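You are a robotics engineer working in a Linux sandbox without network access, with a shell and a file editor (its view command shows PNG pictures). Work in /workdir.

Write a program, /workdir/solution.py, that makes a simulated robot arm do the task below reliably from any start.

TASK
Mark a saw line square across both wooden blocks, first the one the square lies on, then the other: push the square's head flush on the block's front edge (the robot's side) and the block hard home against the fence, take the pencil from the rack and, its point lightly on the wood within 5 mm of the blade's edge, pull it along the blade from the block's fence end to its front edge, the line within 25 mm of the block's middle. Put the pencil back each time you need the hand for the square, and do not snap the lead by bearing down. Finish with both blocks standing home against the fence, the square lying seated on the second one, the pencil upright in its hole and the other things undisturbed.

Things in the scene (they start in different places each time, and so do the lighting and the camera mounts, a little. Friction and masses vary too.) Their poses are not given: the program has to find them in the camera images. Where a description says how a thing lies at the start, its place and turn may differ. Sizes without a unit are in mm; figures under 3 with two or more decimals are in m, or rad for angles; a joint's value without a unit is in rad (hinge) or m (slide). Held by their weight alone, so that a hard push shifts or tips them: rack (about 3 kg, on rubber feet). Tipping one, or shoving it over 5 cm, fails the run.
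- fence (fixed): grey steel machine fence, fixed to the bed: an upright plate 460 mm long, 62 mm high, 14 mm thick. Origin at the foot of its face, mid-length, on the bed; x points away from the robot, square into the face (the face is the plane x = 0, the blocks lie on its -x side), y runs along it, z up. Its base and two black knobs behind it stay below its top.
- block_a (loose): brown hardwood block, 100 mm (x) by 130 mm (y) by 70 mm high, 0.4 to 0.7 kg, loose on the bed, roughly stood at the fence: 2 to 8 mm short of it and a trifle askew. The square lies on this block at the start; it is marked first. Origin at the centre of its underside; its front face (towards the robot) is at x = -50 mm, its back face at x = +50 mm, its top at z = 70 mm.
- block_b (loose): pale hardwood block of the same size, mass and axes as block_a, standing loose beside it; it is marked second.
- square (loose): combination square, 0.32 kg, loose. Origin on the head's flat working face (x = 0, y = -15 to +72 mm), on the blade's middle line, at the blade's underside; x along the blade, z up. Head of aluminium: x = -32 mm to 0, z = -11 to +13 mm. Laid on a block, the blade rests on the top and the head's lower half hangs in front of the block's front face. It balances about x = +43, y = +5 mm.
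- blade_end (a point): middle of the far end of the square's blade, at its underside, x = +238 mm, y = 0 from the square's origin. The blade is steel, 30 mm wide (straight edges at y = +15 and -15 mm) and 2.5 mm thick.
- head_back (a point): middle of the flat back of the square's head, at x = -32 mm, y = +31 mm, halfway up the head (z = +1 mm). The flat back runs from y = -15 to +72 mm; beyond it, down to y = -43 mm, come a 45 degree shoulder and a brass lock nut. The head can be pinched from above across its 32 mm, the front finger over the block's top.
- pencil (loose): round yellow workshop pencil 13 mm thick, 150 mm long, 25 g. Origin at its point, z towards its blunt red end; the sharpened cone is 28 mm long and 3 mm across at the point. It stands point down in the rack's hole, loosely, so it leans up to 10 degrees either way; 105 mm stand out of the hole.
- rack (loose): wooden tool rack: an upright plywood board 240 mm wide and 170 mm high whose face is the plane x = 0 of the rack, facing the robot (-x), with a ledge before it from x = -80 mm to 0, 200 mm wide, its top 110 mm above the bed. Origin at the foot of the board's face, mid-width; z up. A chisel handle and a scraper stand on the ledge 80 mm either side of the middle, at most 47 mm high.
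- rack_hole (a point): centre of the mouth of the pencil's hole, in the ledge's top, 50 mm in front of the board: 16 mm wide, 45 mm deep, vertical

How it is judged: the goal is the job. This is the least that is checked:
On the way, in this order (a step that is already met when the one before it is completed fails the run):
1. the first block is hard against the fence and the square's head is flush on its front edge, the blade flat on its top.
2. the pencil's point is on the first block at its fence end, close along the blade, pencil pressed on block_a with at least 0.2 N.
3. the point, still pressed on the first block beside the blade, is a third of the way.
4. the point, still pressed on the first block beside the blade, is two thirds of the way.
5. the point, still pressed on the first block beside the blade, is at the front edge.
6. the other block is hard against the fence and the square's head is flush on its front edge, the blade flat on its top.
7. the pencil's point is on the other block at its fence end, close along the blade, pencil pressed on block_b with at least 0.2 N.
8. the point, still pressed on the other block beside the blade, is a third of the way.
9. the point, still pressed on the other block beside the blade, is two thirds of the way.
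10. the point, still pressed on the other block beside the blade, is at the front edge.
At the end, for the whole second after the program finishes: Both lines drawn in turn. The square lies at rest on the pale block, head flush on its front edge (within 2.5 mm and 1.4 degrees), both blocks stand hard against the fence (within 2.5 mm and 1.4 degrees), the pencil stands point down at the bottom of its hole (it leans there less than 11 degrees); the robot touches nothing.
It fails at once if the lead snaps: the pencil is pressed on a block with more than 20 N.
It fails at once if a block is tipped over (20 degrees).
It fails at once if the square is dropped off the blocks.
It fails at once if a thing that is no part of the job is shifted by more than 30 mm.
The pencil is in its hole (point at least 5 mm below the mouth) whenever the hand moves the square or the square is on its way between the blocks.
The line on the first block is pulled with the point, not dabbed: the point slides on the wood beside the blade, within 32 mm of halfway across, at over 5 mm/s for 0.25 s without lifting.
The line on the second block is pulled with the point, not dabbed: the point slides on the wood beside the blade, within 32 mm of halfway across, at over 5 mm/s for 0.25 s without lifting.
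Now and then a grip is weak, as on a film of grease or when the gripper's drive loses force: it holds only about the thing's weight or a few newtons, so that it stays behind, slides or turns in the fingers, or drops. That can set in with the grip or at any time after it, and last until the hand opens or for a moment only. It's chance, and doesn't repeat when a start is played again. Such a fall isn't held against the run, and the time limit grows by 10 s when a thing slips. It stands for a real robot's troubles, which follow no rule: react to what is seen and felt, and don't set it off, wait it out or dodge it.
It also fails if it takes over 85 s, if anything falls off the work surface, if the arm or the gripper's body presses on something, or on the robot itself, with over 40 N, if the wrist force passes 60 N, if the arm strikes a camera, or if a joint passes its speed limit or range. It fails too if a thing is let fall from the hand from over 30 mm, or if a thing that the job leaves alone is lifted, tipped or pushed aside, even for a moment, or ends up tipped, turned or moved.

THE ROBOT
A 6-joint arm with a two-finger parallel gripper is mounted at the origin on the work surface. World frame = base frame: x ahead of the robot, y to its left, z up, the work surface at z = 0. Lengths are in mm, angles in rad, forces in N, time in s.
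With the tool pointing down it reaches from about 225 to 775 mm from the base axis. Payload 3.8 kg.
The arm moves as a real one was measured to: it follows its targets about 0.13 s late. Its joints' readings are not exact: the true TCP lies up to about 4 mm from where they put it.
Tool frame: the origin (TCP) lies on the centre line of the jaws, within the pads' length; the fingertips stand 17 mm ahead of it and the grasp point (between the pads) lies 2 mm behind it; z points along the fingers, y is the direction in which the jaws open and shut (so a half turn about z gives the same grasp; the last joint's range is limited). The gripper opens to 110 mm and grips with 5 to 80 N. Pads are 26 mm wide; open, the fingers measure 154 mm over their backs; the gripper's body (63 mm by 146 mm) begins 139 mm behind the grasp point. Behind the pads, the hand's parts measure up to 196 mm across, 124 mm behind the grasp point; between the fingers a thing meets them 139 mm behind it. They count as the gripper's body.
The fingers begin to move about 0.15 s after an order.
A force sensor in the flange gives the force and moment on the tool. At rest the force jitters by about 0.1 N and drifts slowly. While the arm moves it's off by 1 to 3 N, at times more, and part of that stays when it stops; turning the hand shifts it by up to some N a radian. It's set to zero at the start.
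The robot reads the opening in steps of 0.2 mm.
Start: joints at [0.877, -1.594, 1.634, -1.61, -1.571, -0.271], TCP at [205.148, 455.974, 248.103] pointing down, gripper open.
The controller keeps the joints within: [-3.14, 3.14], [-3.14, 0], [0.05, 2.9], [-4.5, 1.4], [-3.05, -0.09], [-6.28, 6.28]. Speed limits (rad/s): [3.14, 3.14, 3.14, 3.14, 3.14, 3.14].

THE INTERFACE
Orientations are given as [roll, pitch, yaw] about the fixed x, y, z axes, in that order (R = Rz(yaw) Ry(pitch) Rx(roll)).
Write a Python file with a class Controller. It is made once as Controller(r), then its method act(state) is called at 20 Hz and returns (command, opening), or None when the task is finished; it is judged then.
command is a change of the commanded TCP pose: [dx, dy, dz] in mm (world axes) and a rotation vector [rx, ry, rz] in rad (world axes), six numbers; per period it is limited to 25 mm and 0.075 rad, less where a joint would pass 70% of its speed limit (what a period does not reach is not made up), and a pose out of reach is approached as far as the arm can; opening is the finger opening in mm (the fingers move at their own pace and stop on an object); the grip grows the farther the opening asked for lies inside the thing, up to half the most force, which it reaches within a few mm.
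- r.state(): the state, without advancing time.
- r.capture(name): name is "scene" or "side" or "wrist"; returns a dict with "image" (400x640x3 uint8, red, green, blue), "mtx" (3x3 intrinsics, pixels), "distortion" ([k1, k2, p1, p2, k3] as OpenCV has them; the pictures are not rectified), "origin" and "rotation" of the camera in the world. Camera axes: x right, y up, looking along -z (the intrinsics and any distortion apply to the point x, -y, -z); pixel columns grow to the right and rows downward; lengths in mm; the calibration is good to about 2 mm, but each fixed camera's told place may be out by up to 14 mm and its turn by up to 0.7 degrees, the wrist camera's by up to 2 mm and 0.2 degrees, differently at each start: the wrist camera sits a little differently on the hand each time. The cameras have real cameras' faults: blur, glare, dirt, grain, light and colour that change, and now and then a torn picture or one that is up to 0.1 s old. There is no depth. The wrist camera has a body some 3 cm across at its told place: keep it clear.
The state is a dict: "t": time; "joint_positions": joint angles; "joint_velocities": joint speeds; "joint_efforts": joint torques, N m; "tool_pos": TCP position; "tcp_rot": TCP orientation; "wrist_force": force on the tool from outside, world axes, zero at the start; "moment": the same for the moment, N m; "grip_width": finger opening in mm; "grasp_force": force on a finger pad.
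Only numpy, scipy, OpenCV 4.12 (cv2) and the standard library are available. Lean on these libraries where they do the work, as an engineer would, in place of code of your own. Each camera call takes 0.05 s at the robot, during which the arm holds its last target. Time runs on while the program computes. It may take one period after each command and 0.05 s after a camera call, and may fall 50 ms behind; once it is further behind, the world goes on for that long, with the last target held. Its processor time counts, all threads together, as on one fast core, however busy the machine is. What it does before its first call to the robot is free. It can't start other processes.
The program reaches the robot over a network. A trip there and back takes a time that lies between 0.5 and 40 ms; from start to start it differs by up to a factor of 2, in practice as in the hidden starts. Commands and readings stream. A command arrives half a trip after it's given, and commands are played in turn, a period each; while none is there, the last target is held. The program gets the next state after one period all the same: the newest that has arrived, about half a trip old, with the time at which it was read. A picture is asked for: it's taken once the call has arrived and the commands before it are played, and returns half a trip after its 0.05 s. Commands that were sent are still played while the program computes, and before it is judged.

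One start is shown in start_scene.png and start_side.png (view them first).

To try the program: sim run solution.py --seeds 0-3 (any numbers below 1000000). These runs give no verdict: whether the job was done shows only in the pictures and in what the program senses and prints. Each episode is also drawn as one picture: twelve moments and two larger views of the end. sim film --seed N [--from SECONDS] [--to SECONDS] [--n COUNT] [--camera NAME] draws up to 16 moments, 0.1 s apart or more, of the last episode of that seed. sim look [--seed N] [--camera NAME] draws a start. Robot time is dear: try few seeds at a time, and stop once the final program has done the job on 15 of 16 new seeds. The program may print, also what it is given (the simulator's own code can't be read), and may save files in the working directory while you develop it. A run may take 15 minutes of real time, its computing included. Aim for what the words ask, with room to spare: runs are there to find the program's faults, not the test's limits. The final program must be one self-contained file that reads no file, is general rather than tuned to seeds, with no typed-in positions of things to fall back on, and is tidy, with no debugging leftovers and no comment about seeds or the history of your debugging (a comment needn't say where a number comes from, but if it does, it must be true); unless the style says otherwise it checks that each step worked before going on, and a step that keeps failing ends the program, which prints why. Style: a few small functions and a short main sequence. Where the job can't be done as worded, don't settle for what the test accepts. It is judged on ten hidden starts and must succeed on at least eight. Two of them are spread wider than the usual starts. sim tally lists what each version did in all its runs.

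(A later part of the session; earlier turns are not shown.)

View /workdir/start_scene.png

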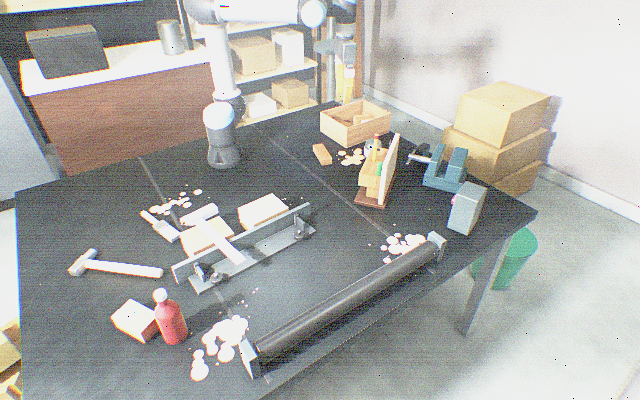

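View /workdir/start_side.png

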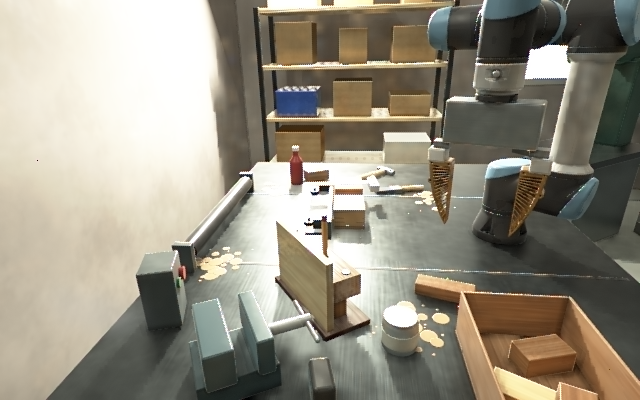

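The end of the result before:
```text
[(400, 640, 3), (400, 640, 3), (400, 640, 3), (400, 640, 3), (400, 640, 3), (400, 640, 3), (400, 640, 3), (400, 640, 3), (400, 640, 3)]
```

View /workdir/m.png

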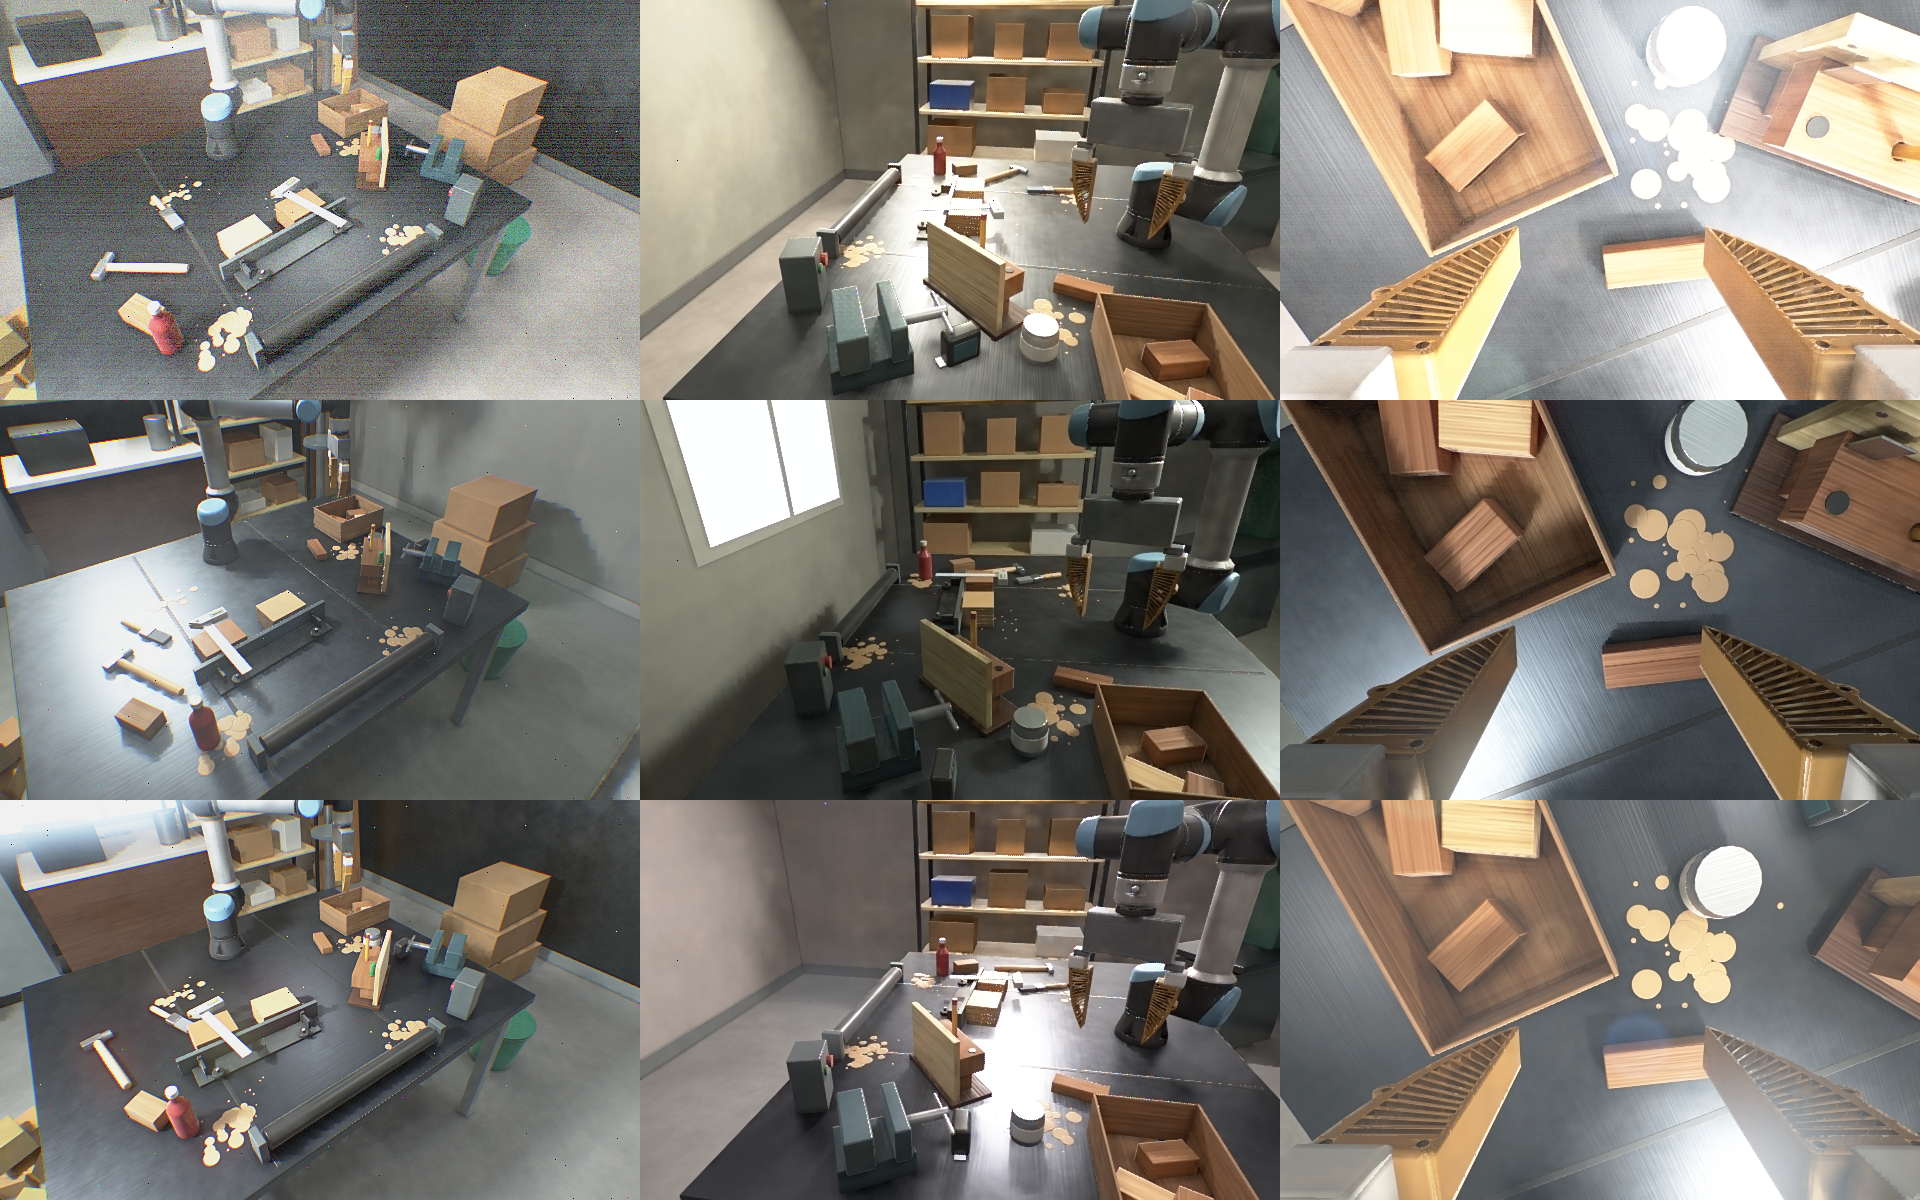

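```bash
cd /workdir; mkdir -p d; cat > probe.py <<'E'
import numpy as np, pickle, time
np.set_printoptions(precision=3,suppress=True)
class Controller:
    def __init__(s,r):
        s.r=r
        print(r.state())
        D={}
        for n in ('scene','side','wrist'):
            c=r.capture(n); D[n]=c
            print(n,{k:v for k,v in c.items() if k!='image'})
        pickle.dump((r.state(),D),open('d/p0.pkl','wb'))
    def act(s,st): return None
E
sim run probe.py --seeds 0; ls d pics
```

```text
seed 0: ran (1.56 s)
  peaks (forces smoothed over 0.04 s; joint_speed as a share of its limit): {'wrist_N': 0.03, 'joint_speed': 0.0}
  printed:
    {'t': 0.0, 'joint_positions': array([ 0.877, -1.594,  1.634, -1.61 , -1.571, -0.271]), 'joint_velocities': array([ 0.001, -0.001, -0.003, -0.001, -0.003,  0.   ]), 'joint_efforts': array([  0.038, -23.228, -24.564,  -2.867,  -0.005,   0.018]), 'tool_pos': array([205.145, 455.967, 248.1  ]), 'tcp_rot': array([-3.142, -0.   , -1.994]), 'wrist_force': array([0., 0., 0.]), 'moment': array([-0.   , -0.001,  0.   ]), 'grasp_force': 0.0, 'grip_width': 110.52599999999998}
    scene {'mtx': array([[366.73,   0.  , 320.78],
           [  0.  , 366.79, 191.74],
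           [  0.  ,   0.  ,   1.  ]]), 'distortion': array([-0.033,  0.037, -0.   ,  0.   , -0.013]), 'origin': array([1300.916, -453.522,  853.911]), 'rotation': array([ 0.897, -0.005,  0.937])}
    side {'mtx': array([[398.4,   0. , 318. ],
           [  0. , 398.4, 207.5],
           [  0. ,   0. ,   1. ]]), 'distortion': array([0.037, 0.   , 0.   , 0.   , 0.   ]), 'origin': array([ 399.797, 1161.124,  556.231]), 'rotation': array([ 1.153, -0.023, -2.986])}
    wrist {'mtx': array([[393.48,   0.  , 321.21],
           [  0.  , 393.06, 202.27],
           [  0.  ,   0.  ,   1.  ]]), 'distortion': array([-0.055,  0.059, -0.001,  0.001, -0.02 ]), 'origin': array([233.111, 533.72 , 453.311]), 'rotation': array([-0.248, -0.   , -0.424])}
1 run
d:
p0.pkl

pics:
look_1.png
look_2.png
look_3.png
look_4.png
look_5.png
look_6.png
look_7.png
look_8.png
look_9.png
```

```bash
cd /workdir; cat > t.py <<'E'
import pickle,numpy as np,cv2
from scipy.spatial.transform import Rotation as Ro
np.set_printoptions(precision=2,suppress=True)
st,D=pickle.load(open('d/p0.pkl','rb'))
def bp(c,uv,z):
    n=cv2.undistortPoints(np.float64([[uv]]),c['mtx'],c['distortion'])[0,0]
    d=Ro.from_euler('xyz',c['rotation']).apply([n[0],-n[1],-1]); o=c['origin']
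    return o+d*(z-o[2])/d[2]
for nm,uv,z in [('b',(243,233),70),('a',(300,205),70),('f0',(221,265),62),('f1',(335,197),62),('pen',(371,122),215),('b1',(281,207),70),('a1',(218,235),70),('a2',(213,222),70),('b2',(276,203),70),('pen2',(378,140),215)]:
    print(nm,bp(D['scene'],uv,z))
Rt=Ro.from_euler('xyz',st['tcp_rot']);c=D['wrist']
print(Rt.inv().apply(c['origin']-st['tool_pos']),(Rt.inv()*Ro.from_euler('xyz',c['rotation'])).as_matrix())
E
python3 t.py; for s in 3 4 5 6 7 8 9 10 11 12 13 14; do sim look --seed $s --camera scene >/dev/null; done; python3 -c "
import cv2,numpy as np
I=[cv2.imread(f'pics/look_{i}.png')[80:340,100:500] for i in range(10,22)]
cv2.imwrite('m.png',cv2.resize(np.vstack([np.hstack(I[k:k+3]) for k in (0,3,6,9)]),None,fx=1.5,fy=1.5))"
```

View /workdir/m.png

```text
b [ 534.91 -175.54   70.  ]
a [528.19  34.81  70.  ]
f0 [ 603.81 -279.39   62.  ]
f1 [555.53 159.3   62.  ]
pen [435.27 415.98 215.  ]
b1 [500.18 -20.79  70.  ]
a1 [ 498.66 -239.94   70.  ]
a2 [ 436.86 -229.09   70.  ]
b2 [473.3  -23.62  70.  ]
pen2 [545.04 347.65 215.  ]
[ -82.37    6.39 -205.2 ] [[ 0.   -0.97 -0.25]
 [-1.   -0.   -0.  ]
 [-0.    0.25 -0.97]]
```

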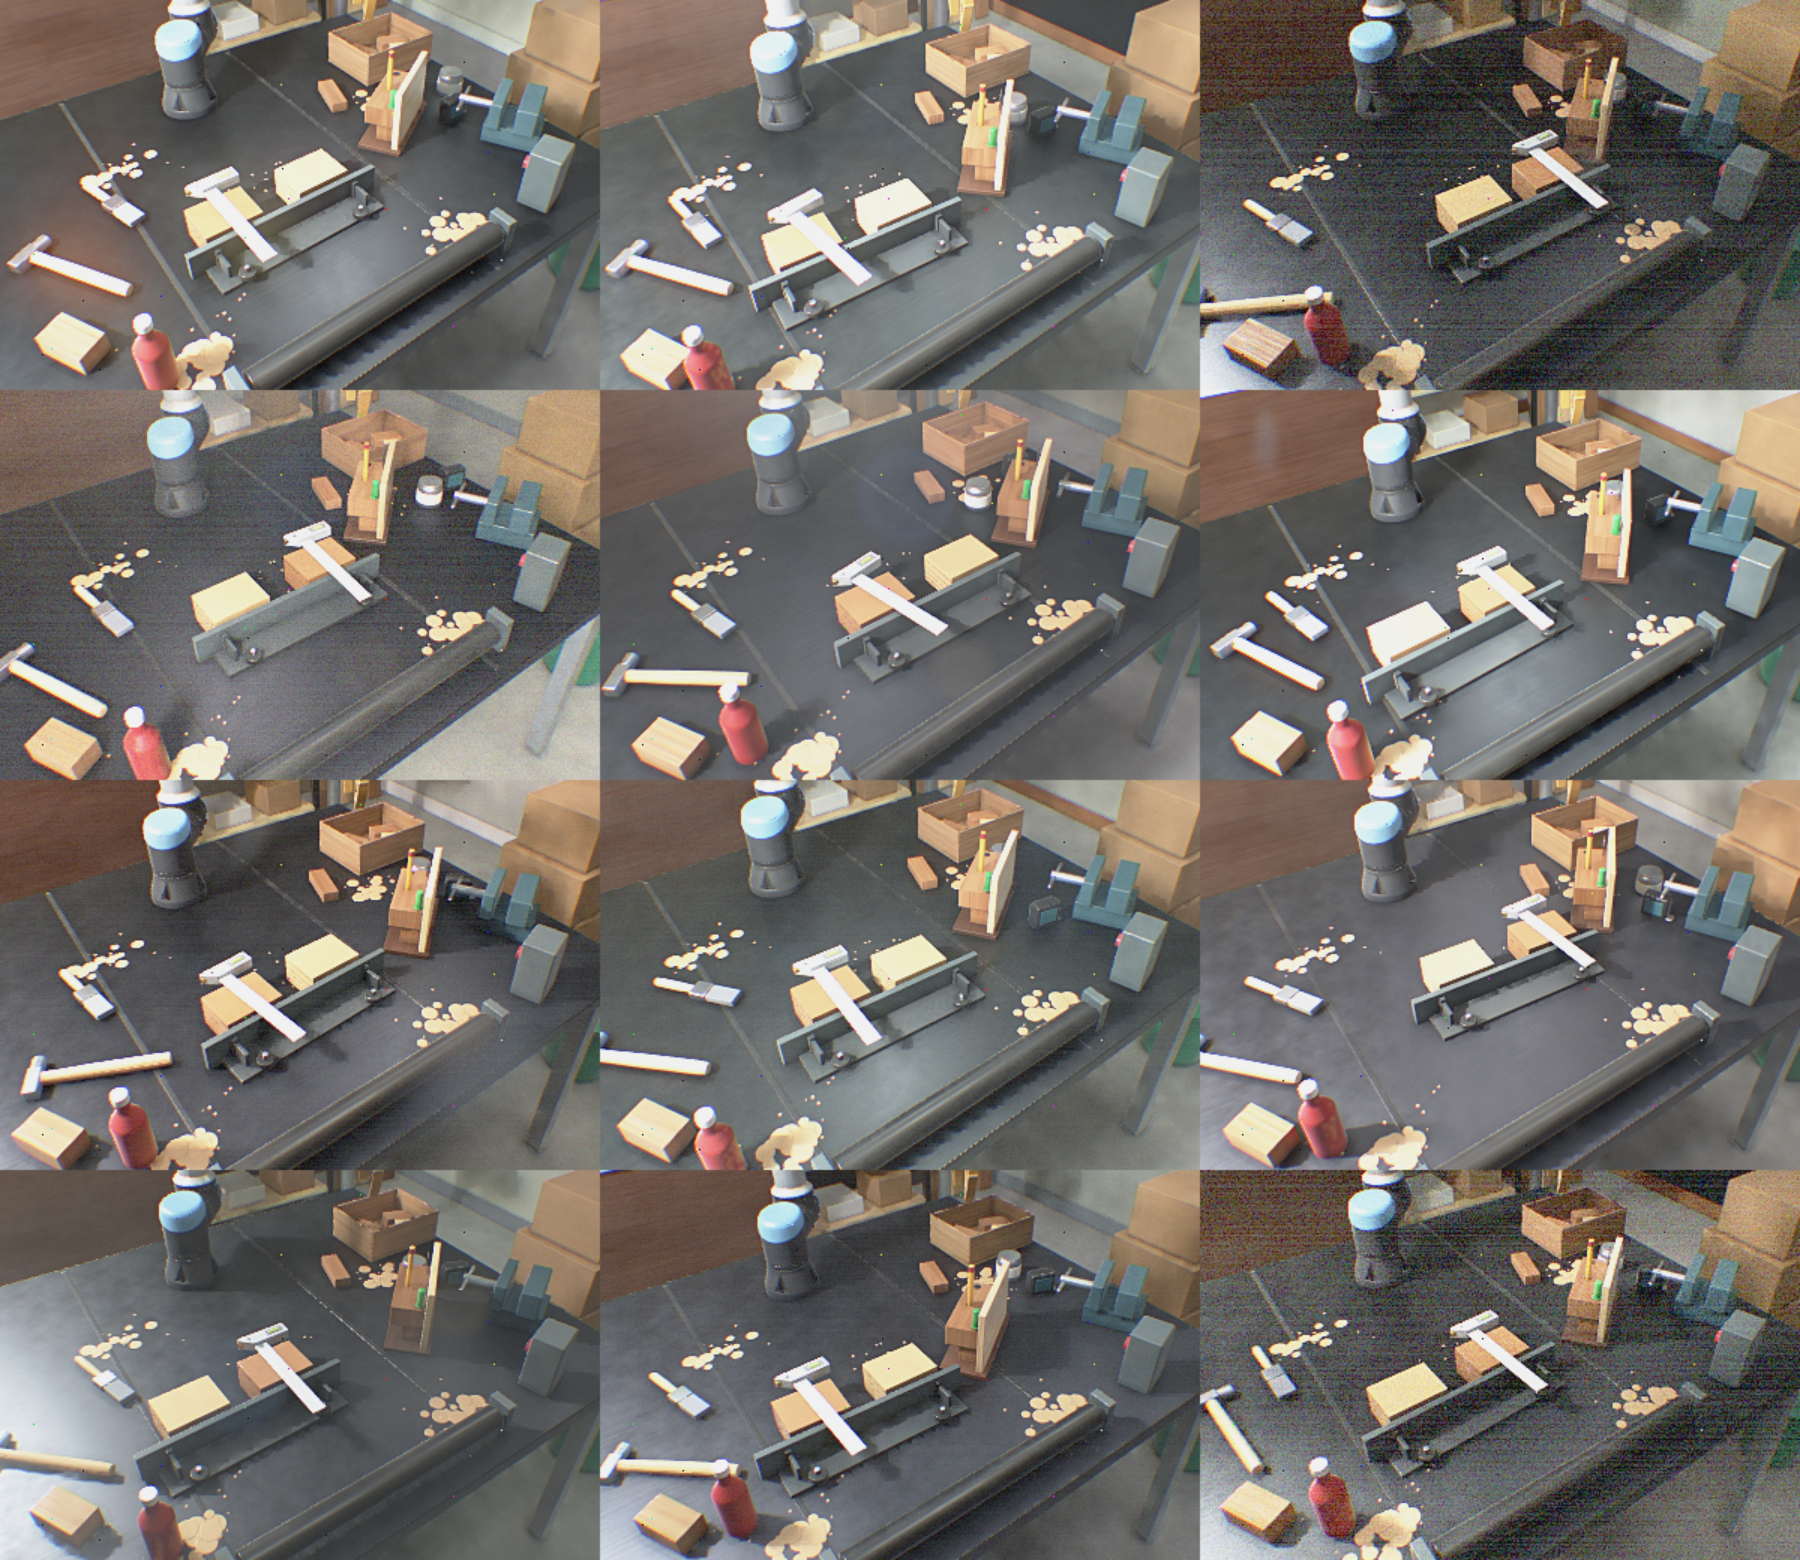

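```bash
cd /workdir; cat > probe.py <<'E'
import numpy as np, pickle, time, os
from scipy.spatial.transform import Rotation as Ro
np.set_printoptions(precision=2,suppress=True)
def down(yaw): return Ro.from_euler('xyz',[np.pi,0,yaw])
class Controller:
    def __init__(s,r):
        s.r=r; s.st=r.state(); s.p=s.st['tool_pos'].copy(); s.R=Ro.from_euler('xyz',s.st['tcp_rot']); s.g=s.main(); s.D=[]; s.L=[]
    def move(s,p,R):
        p0,R0=s.p.copy(),s.R; d=np.array(p)-p0; rv=(R*R0.inv()).as_rotvec()
        n=int(max(np.linalg.norm(d)*1.5/22,np.linalg.norm(rv)*1.5/.07,8))+1
        a=0
        for i in range(1,n+1):
            u=i/n; b=u*u*(3-2*u)
            yield np.r_[d,rv]*(b-a),110
            a=b
        s.p=np.array(p,float); s.R=R
        for i in range(6): yield np.zeros(6),110
        print(s.st['t'],s.st['tool_pos']-s.p,s.st['wrist_force'])
    def snap(s,n='wrist'):
        c=s.r.capture(n); s.D.append((n,c,s.r.state()))
        if n=='wrist':
            st=s.r.state(); print(Ro.from_euler('xyz',st['tcp_rot']).inv().apply(c['origin']-st['tool_pos']))
    def main(s):
        s.snap('scene'); s.snap('side'); s.snap()
        yield from s.move([390,370,340],down(-2.44)); s.snap()
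        yield from s.move([400,300,290],down(-2.44)); s.snap()
        yield from s.move([490,-50,320],down(-np.pi)); s.snap()
        yield from s.move([460,-130,190],down(-np.pi/2)); s.snap()
        yield from s.move([460,50,190],down(-np.pi/2)); s.snap()
        k=len([f for f in os.listdir('d') if f.startswith('s')])
        pickle.dump((s.D,s.L),open(f'd/s{time.time_ns()}.pkl','wb'))
    def act(s,st):
        s.st=st; s.L.append(st)
        return next(s.g,None)
E
time sim run probe.py --seeds 0-5; ls d pics
```

```text
seed 0: ran (8.35 s)
  peaks (forces smoothed over 0.04 s; joint_speed as a share of its limit): {'wrist_N': 2.53, 'joint_speed': 0.49}
  printed:
    [ -82.37    6.39 -205.2 ]
    1.3417 [-0.13  0.08 -0.16] [ 2.48 -1.17 -0.13]
    [ -82.37    6.45 -205.18]
    2.1833 [-0.02  0.19  0.2 ] [ 2.43 -0.55 -0.41]
    [ -82.42    6.44 -205.27]
    3.8167 [-0.04  0.14 -0.07] [ 5.46 -4.77 -0.28]
    [ -82.33    6.65 -205.14]
    5.9083 [-0.    0.04  0.03] [-2.93  0.52 -0.04]
    [ -82.38    6.38 -205.22]
    6.9417 [ 0.   -0.24  0.01] [-3.17  0.08 -0.04]
    [ -82.28    6.41 -205.22]
seed 1: ran (8.21 s)
  peaks (forces smoothed over 0.04 s; joint_speed as a share of its limit): {'wrist_N': 2.52, 'joint_speed': 0.49}
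  printed:
    [ -82.37    6.4  -205.21]
    1.3 [-0.09  0.06 -0.13] [-2.   -0.47  0.35]
    [ -82.36    6.47 -205.17]
    2.125 [-0.01  0.14  0.16] [-1.71 -0.57 -0.03]
    [ -82.42    6.44 -205.27]
    3.7417 [-0.04  0.09 -0.06] [-4.86  0.39 -0.41]
    [ -82.36    6.45 -205.19]
    5.8167 [-0.    0.02  0.02] [1.32 1.76 0.33]
    [ -82.38    6.37 -205.22]
    6.8333 [-0.01 -0.17  0.01] [ 1.46  1.59 -0.19]
    [ -82.3     6.41 -205.22]
seed 2: ran (8.3 s)
  peaks (forces smoothed over 0.04 s; joint_speed as a share of its limit): {'wrist_N': 2.53, 'joint_speed': 0.49}
  printed:
    [ -82.38    6.4  -205.21]
    1.325 [-0.14  0.07 -0.16] [-0.66 -0.41 -0.04]
    [ -82.35    6.46 -205.17]
    2.1583 [-0.02  0.18  0.2 ] [-0.54 -0.8   0.09]
    [ -82.59    6.66 -205.51]
    3.7917 [-0.04  0.13 -0.07] [-1.75 -0.85  0.08]
    [ -82.36    6.44 -205.19]
    5.875 [0.   0.02 0.03] [0.2  0.57 0.69]
    [ -82.38    6.38 -205.22]
    6.9083 [-0.   -0.25  0.01] [0.17 0.48 0.05]
    [ -82.3     6.4  -205.21]
seed 3: ran (8.26 s)
  peaks (forces smoothed over 0.04 s; joint_speed as a share of its limit): {'wrist_N': 2.53, 'joint_speed': 0.49}
  printed:
    [ -82.37    6.4  -205.21]
    1.3167 [-0.11  0.07 -0.14] [-0.11 -0.42 -0.61]
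    [ -82.36    6.47 -205.16]
    2.1417 [-0.01  0.15  0.17] [ 0.24 -0.87 -0.68]
    [ -82.41    6.44 -205.27]
    3.7667 [-0.03  0.11 -0.06] [ 0.19 -1.24 -0.73]
    [ -82.37    6.44 -205.18]
    5.8417 [0.   0.01 0.02] [-0.14 -0.02 -0.06]
    [ -82.38    6.37 -205.22]
    6.8667 [ 0.01 -0.21  0.01] [-0.89 -0.16 -0.71]
    [ -82.28    6.41 -205.21]
seed 4: ran (8.25 s)
  peaks (forces smoothed over 0.04 s; joint_speed as a share of its limit): {'wrist_N': 2.53, 'joint_speed': 0.49}
  printed:
    [ -82.37    6.4  -205.21]
    1.3083 [-0.11  0.07 -0.15] [-0.25  1.93 -0.01]
    [ -82.36    6.45 -205.18]
    2.1333 [-0.01  0.16  0.19] [-0.41  1.84  0.19]
    [ -82.41    6.43 -205.26]
    3.7583 [-0.03  0.12 -0.06] [0.14 4.67 0.  ]
    [ -82.37    6.45 -205.18]
    5.8417 [0.   0.02 0.03] [ 1.52 -0.34  0.17]
    [ -82.38    6.38 -205.22]
    6.8667 [ 0.01 -0.21  0.02] [ 1.71 -1.1  -0.  ]
    [ -82.29    6.41 -205.22]
seed 5: ran (8.31 s)
  peaks (forces smoothed over 0.04 s; joint_speed as a share of its limit): {'wrist_N': 2.53, 'joint_speed': 0.49}
  printed:
    [ -82.37    6.4  -205.21]
    1.325 [-0.13  0.08 -0.17] [ 0.99  0.21 -0.31]
    [ -82.35    6.46 -205.17]
    2.1583 [-0.02  0.18  0.19] [ 1.41  0.16 -0.22]
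    [ -82.41    6.44 -205.27]
    3.7917 [-0.03  0.14 -0.07] [ 3.07 -1.14 -0.22]
    [ -82.37    6.46 -205.18]
    5.875 [0.   0.02 0.03] [-0.78 -0.93  0.48]
    [ -82.37    6.37 -205.22]
    6.9083 [ 0.   -0.25  0.  ] [-0.74 -1.04 -0.36]
    [ -82.29    6.41 -205.21]
seed 0 drawn, picture: /workdir/pics/film_7_0.png
seed 1 drawn, picture: /workdir/pics/film_7_1.png
seed 2 drawn, picture: /workdir/pics/film_7_2.png
seed 3 drawn, picture: /workdir/pics/film_7_3.png
seed 4 drawn, picture: /workdir/pics/film_7_4.png
seed 5 drawn, picture: /workdir/pics/film_7_5.png
6 run
d:
p0.pkl
s1799221048155638730.pkl
s1799221048932326875.pkl
s1799221048969982012.pkl
s1799221049072587875.pkl
s1799221055178640363.pkl
s1799221055502398274.pkl

pics:
film_7_0.png
film_7_1.png
film_7_2.png
film_7_3.png
film_7_4.png
film_7_5.png
look_1.png
look_10.png
look_11.png
look_12.png
look_13.png
look_14.png
look_15.png
look_16.png
look_17.png
look_18.png
look_19.png
look_2.png
look_20.png
look_21.png
look_3.png
look_4.png
look_5.png
look_6.png
look_7.png
look_8.png
look_9.png

real	0m18.118s
user	0m0.021s
sys	0m0.011s
```

```bash
cd /workdir; python3 -c "
import cv2,numpy as np,pickle,glob
F=sorted(glob.glob('d/s*.pkl'))
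D=[pickle.load(open(f,'rb'))[0] for f in F]
for nm,ix in (('m',(3,4,5)),('m2',(5,6,7))):
  cv2.imwrite(nm+'.png',np.vstack([np.hstack([d[i][1]['image'][...,::-1] for i in ix]) for d in (D[:4] if nm=='m' else D[2:])]))"
```

View /workdir/m.png

View /workdir/m2.png

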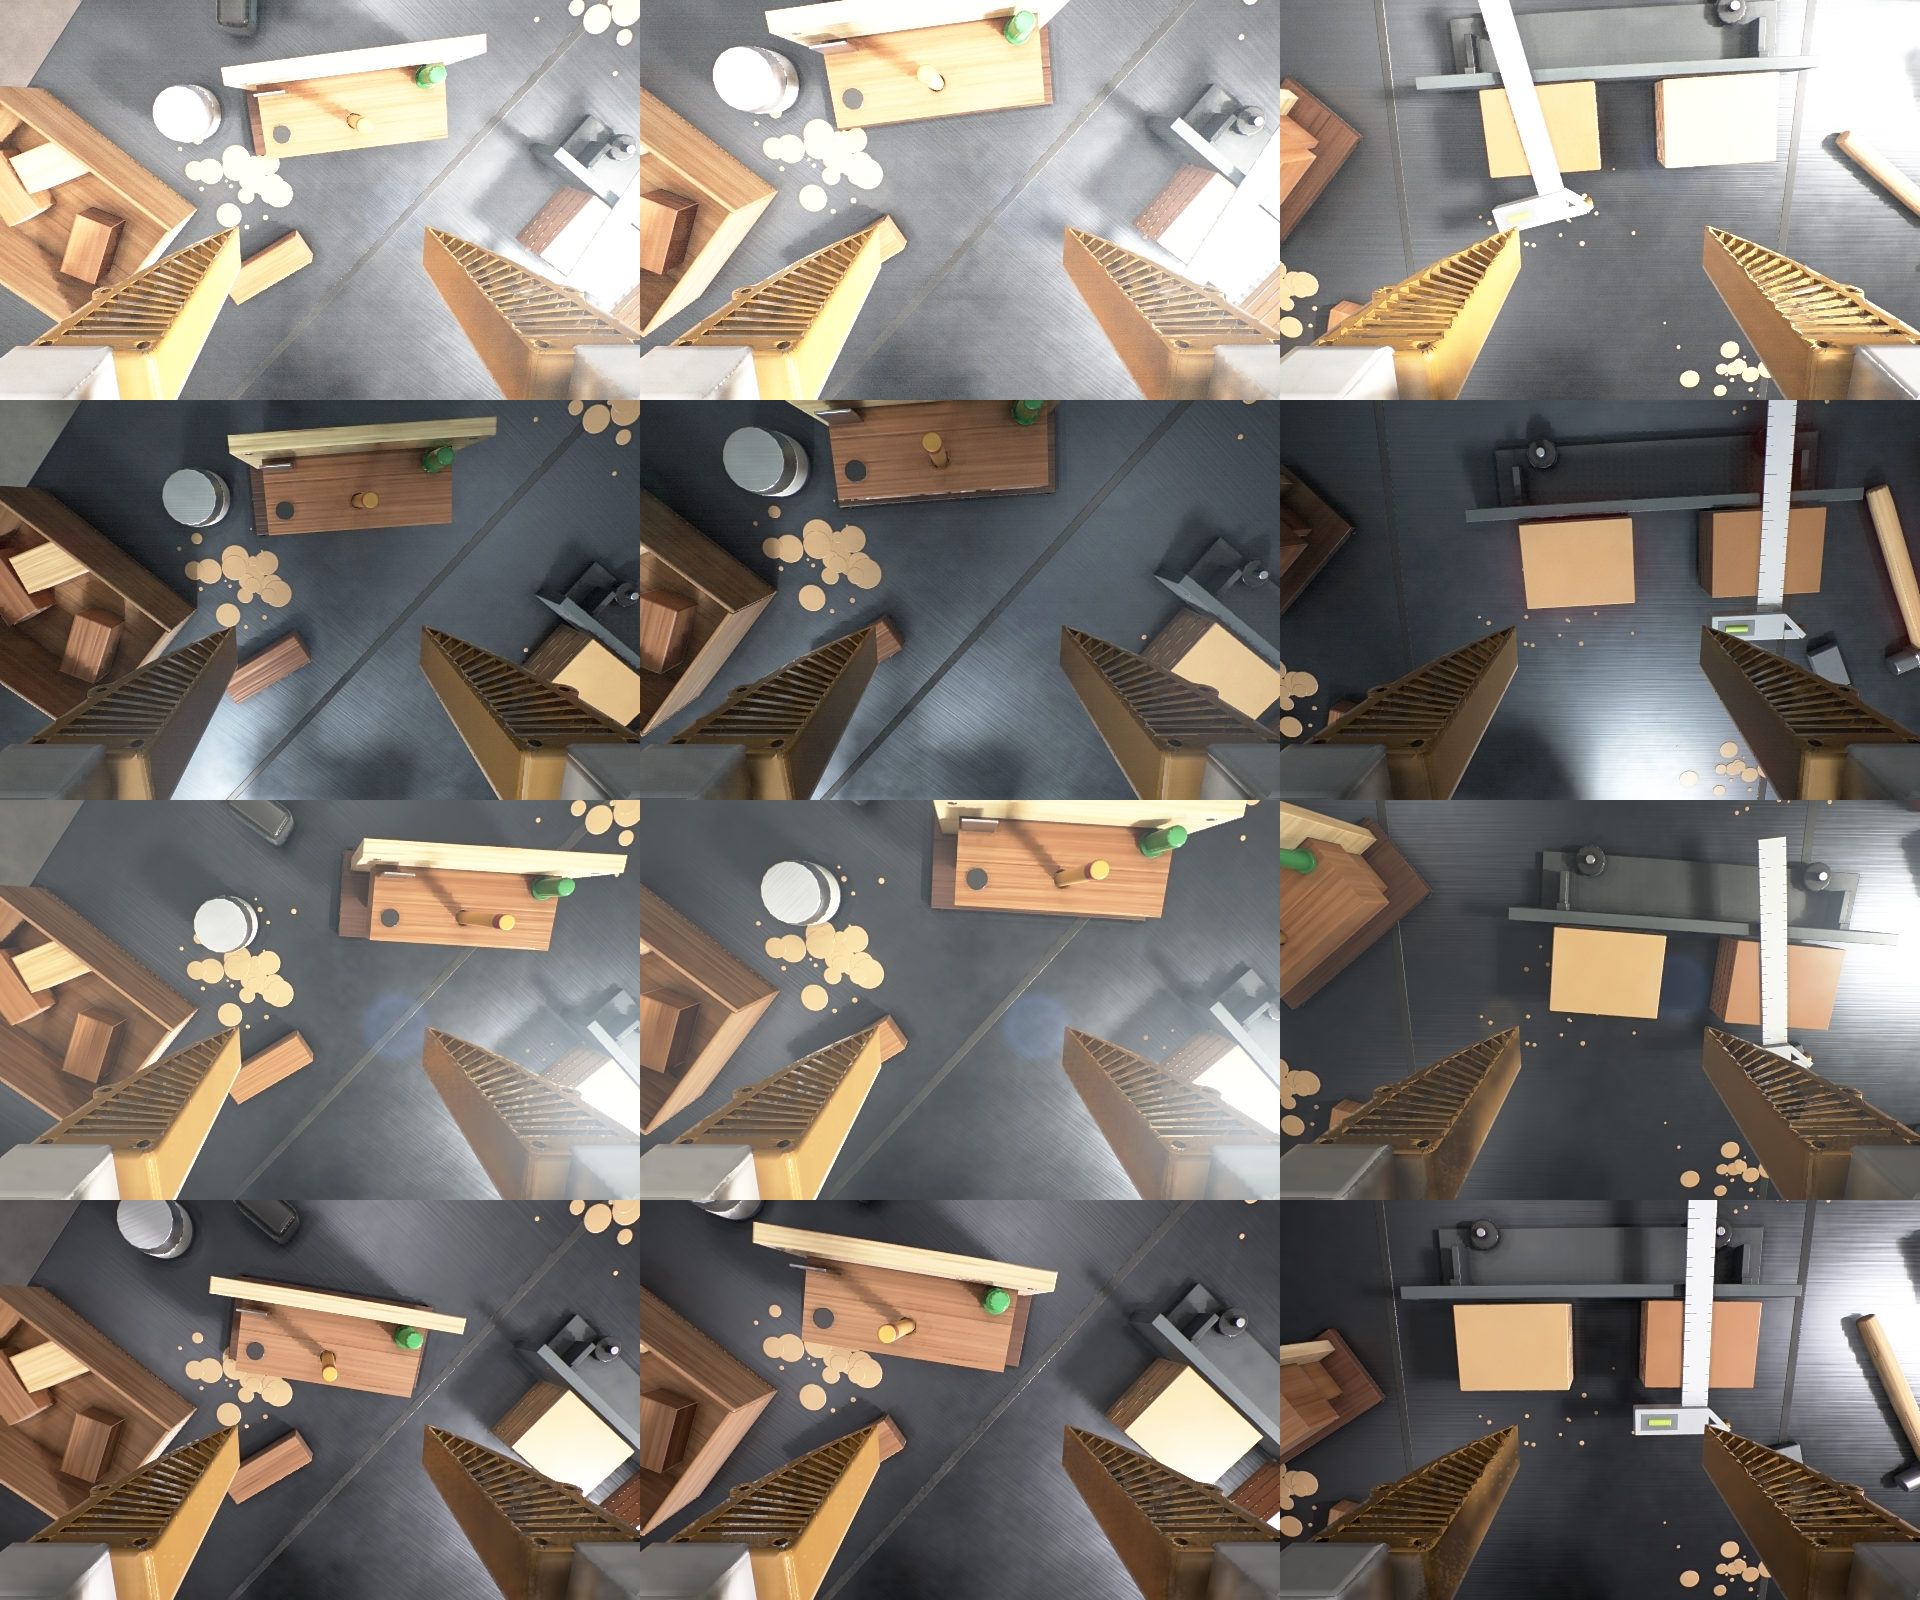

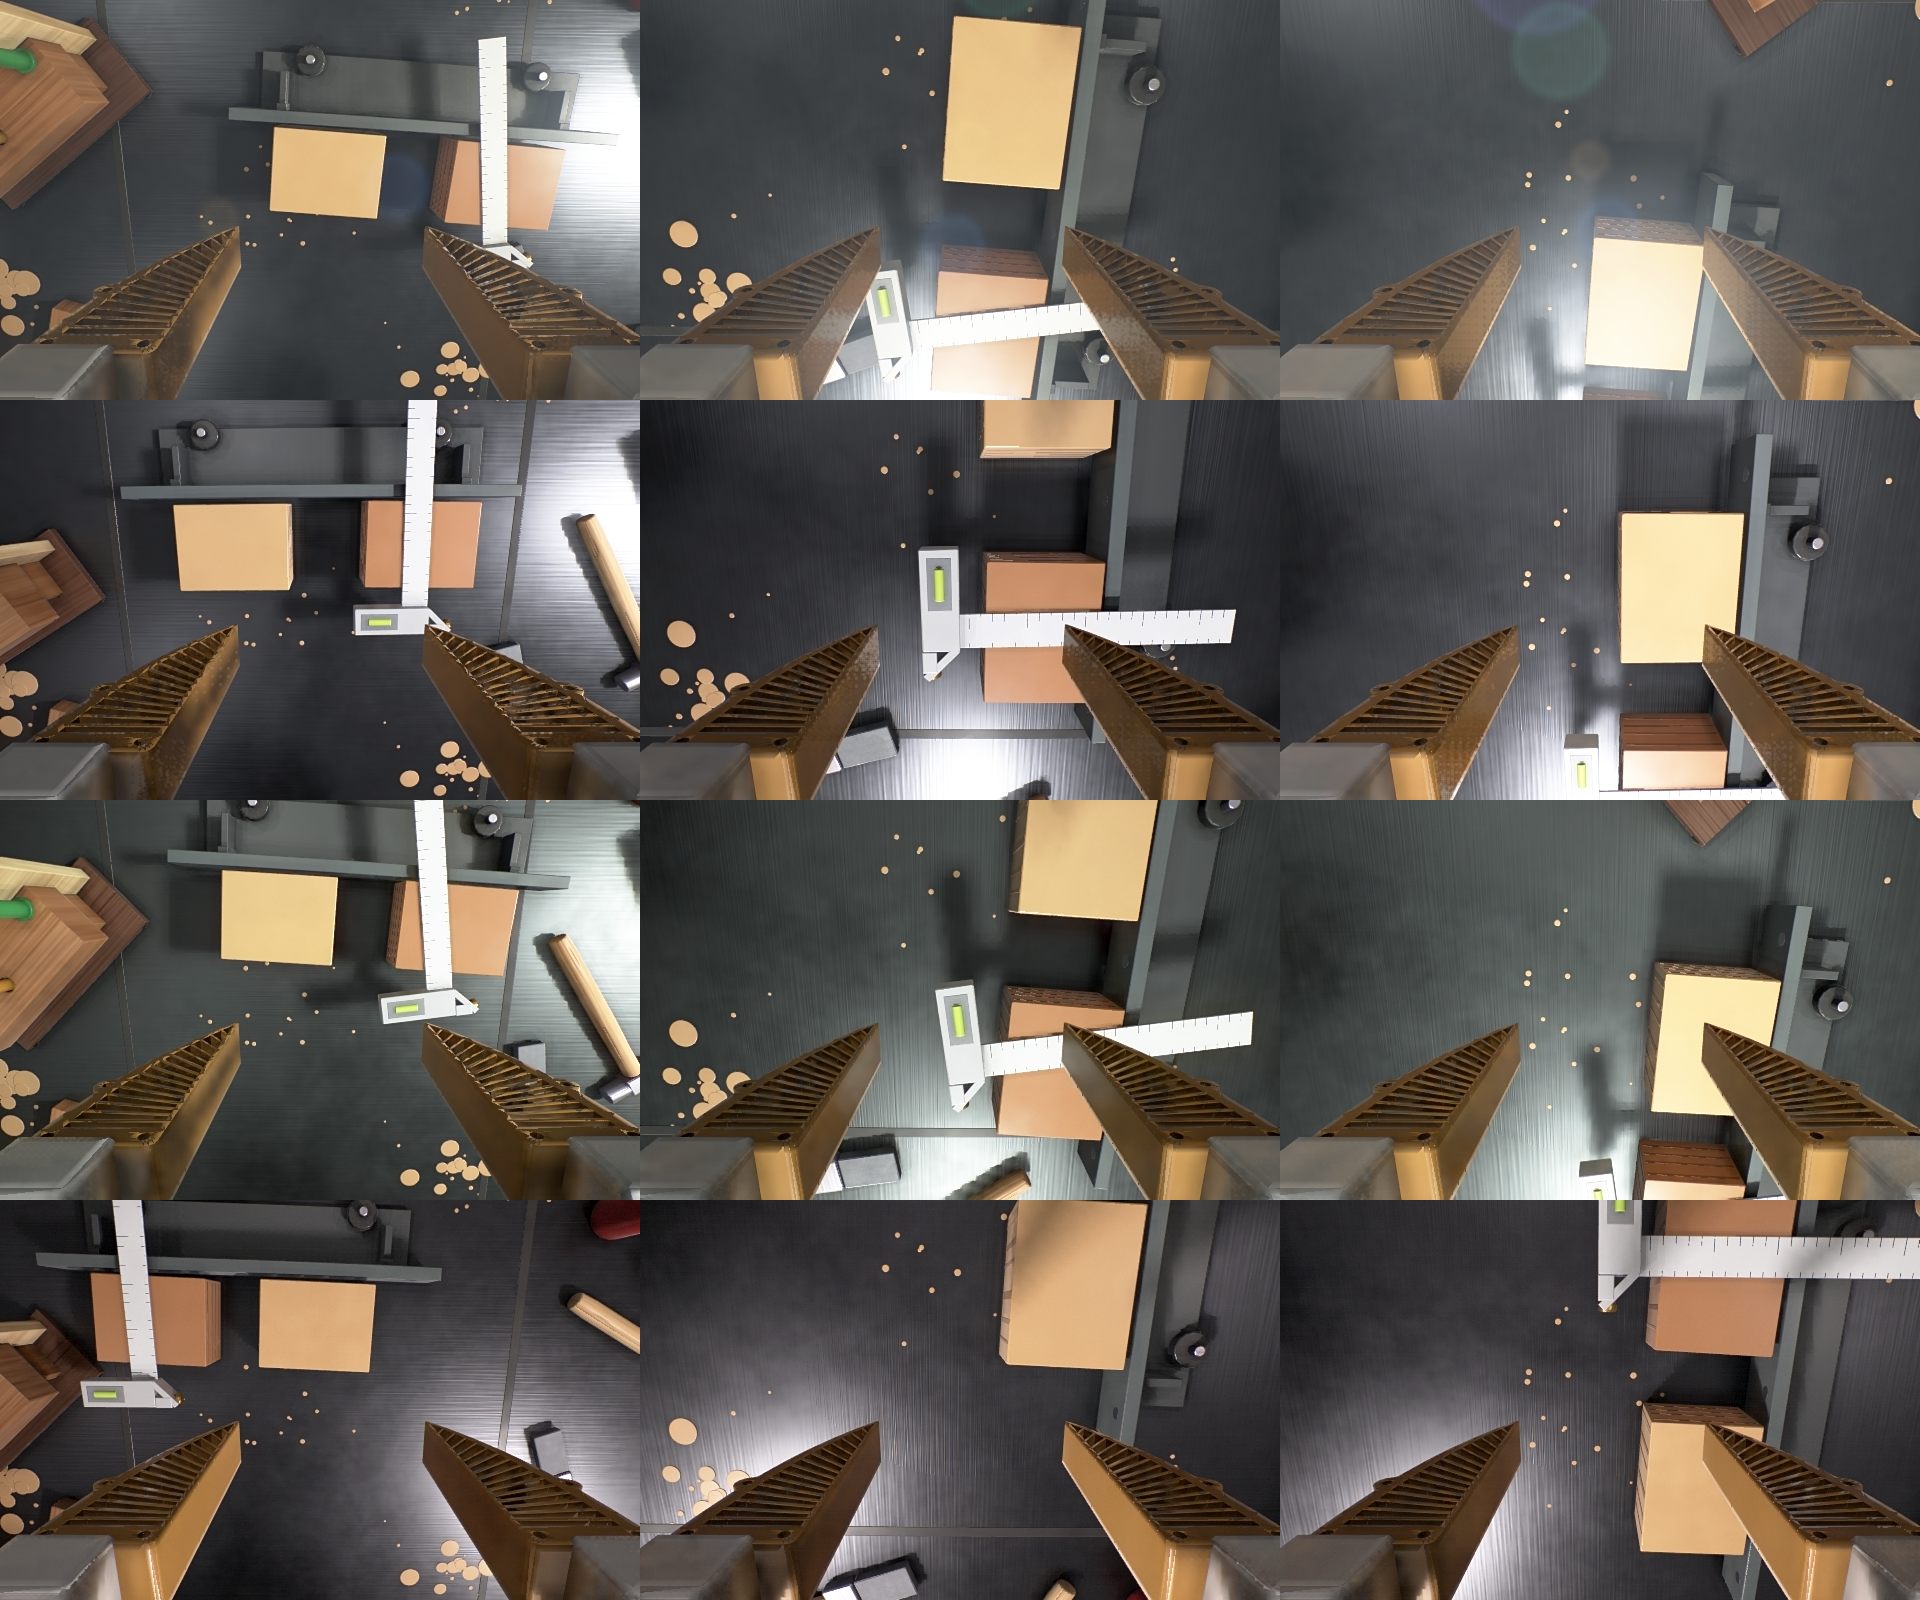

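```bash
cd /workdir; python3 -c "
import cv2,numpy as np,pickle,glob
F=sorted(glob.glob('d/s*.pkl'))
D=[pickle.load(open(f,'rb'))[0] for f in F]
im=lambda k,i:D[k][i][1]['image'][...,::-1]
z=lambda a:cv2.resize(a,None,fx=3,fy=3,interpolation=cv2.INTER_CUBIC)
cv2.imwrite('m.png',np.vstack([np.hstack([z(im(0,4)[0:150,150:450]),z(im(2,4)[0:150,280:580])]),np.hstack([z(im(3,6)[140:290,250:550]),z(im(4,6)[170:320,250:550])]),np.hstack([z(im(4,4)[0:150,150:450]),z(im(5,4)[0:150,150:450])])]))
"
```

View /workdir/m.png

View /workdir/pics/film_7_0.png

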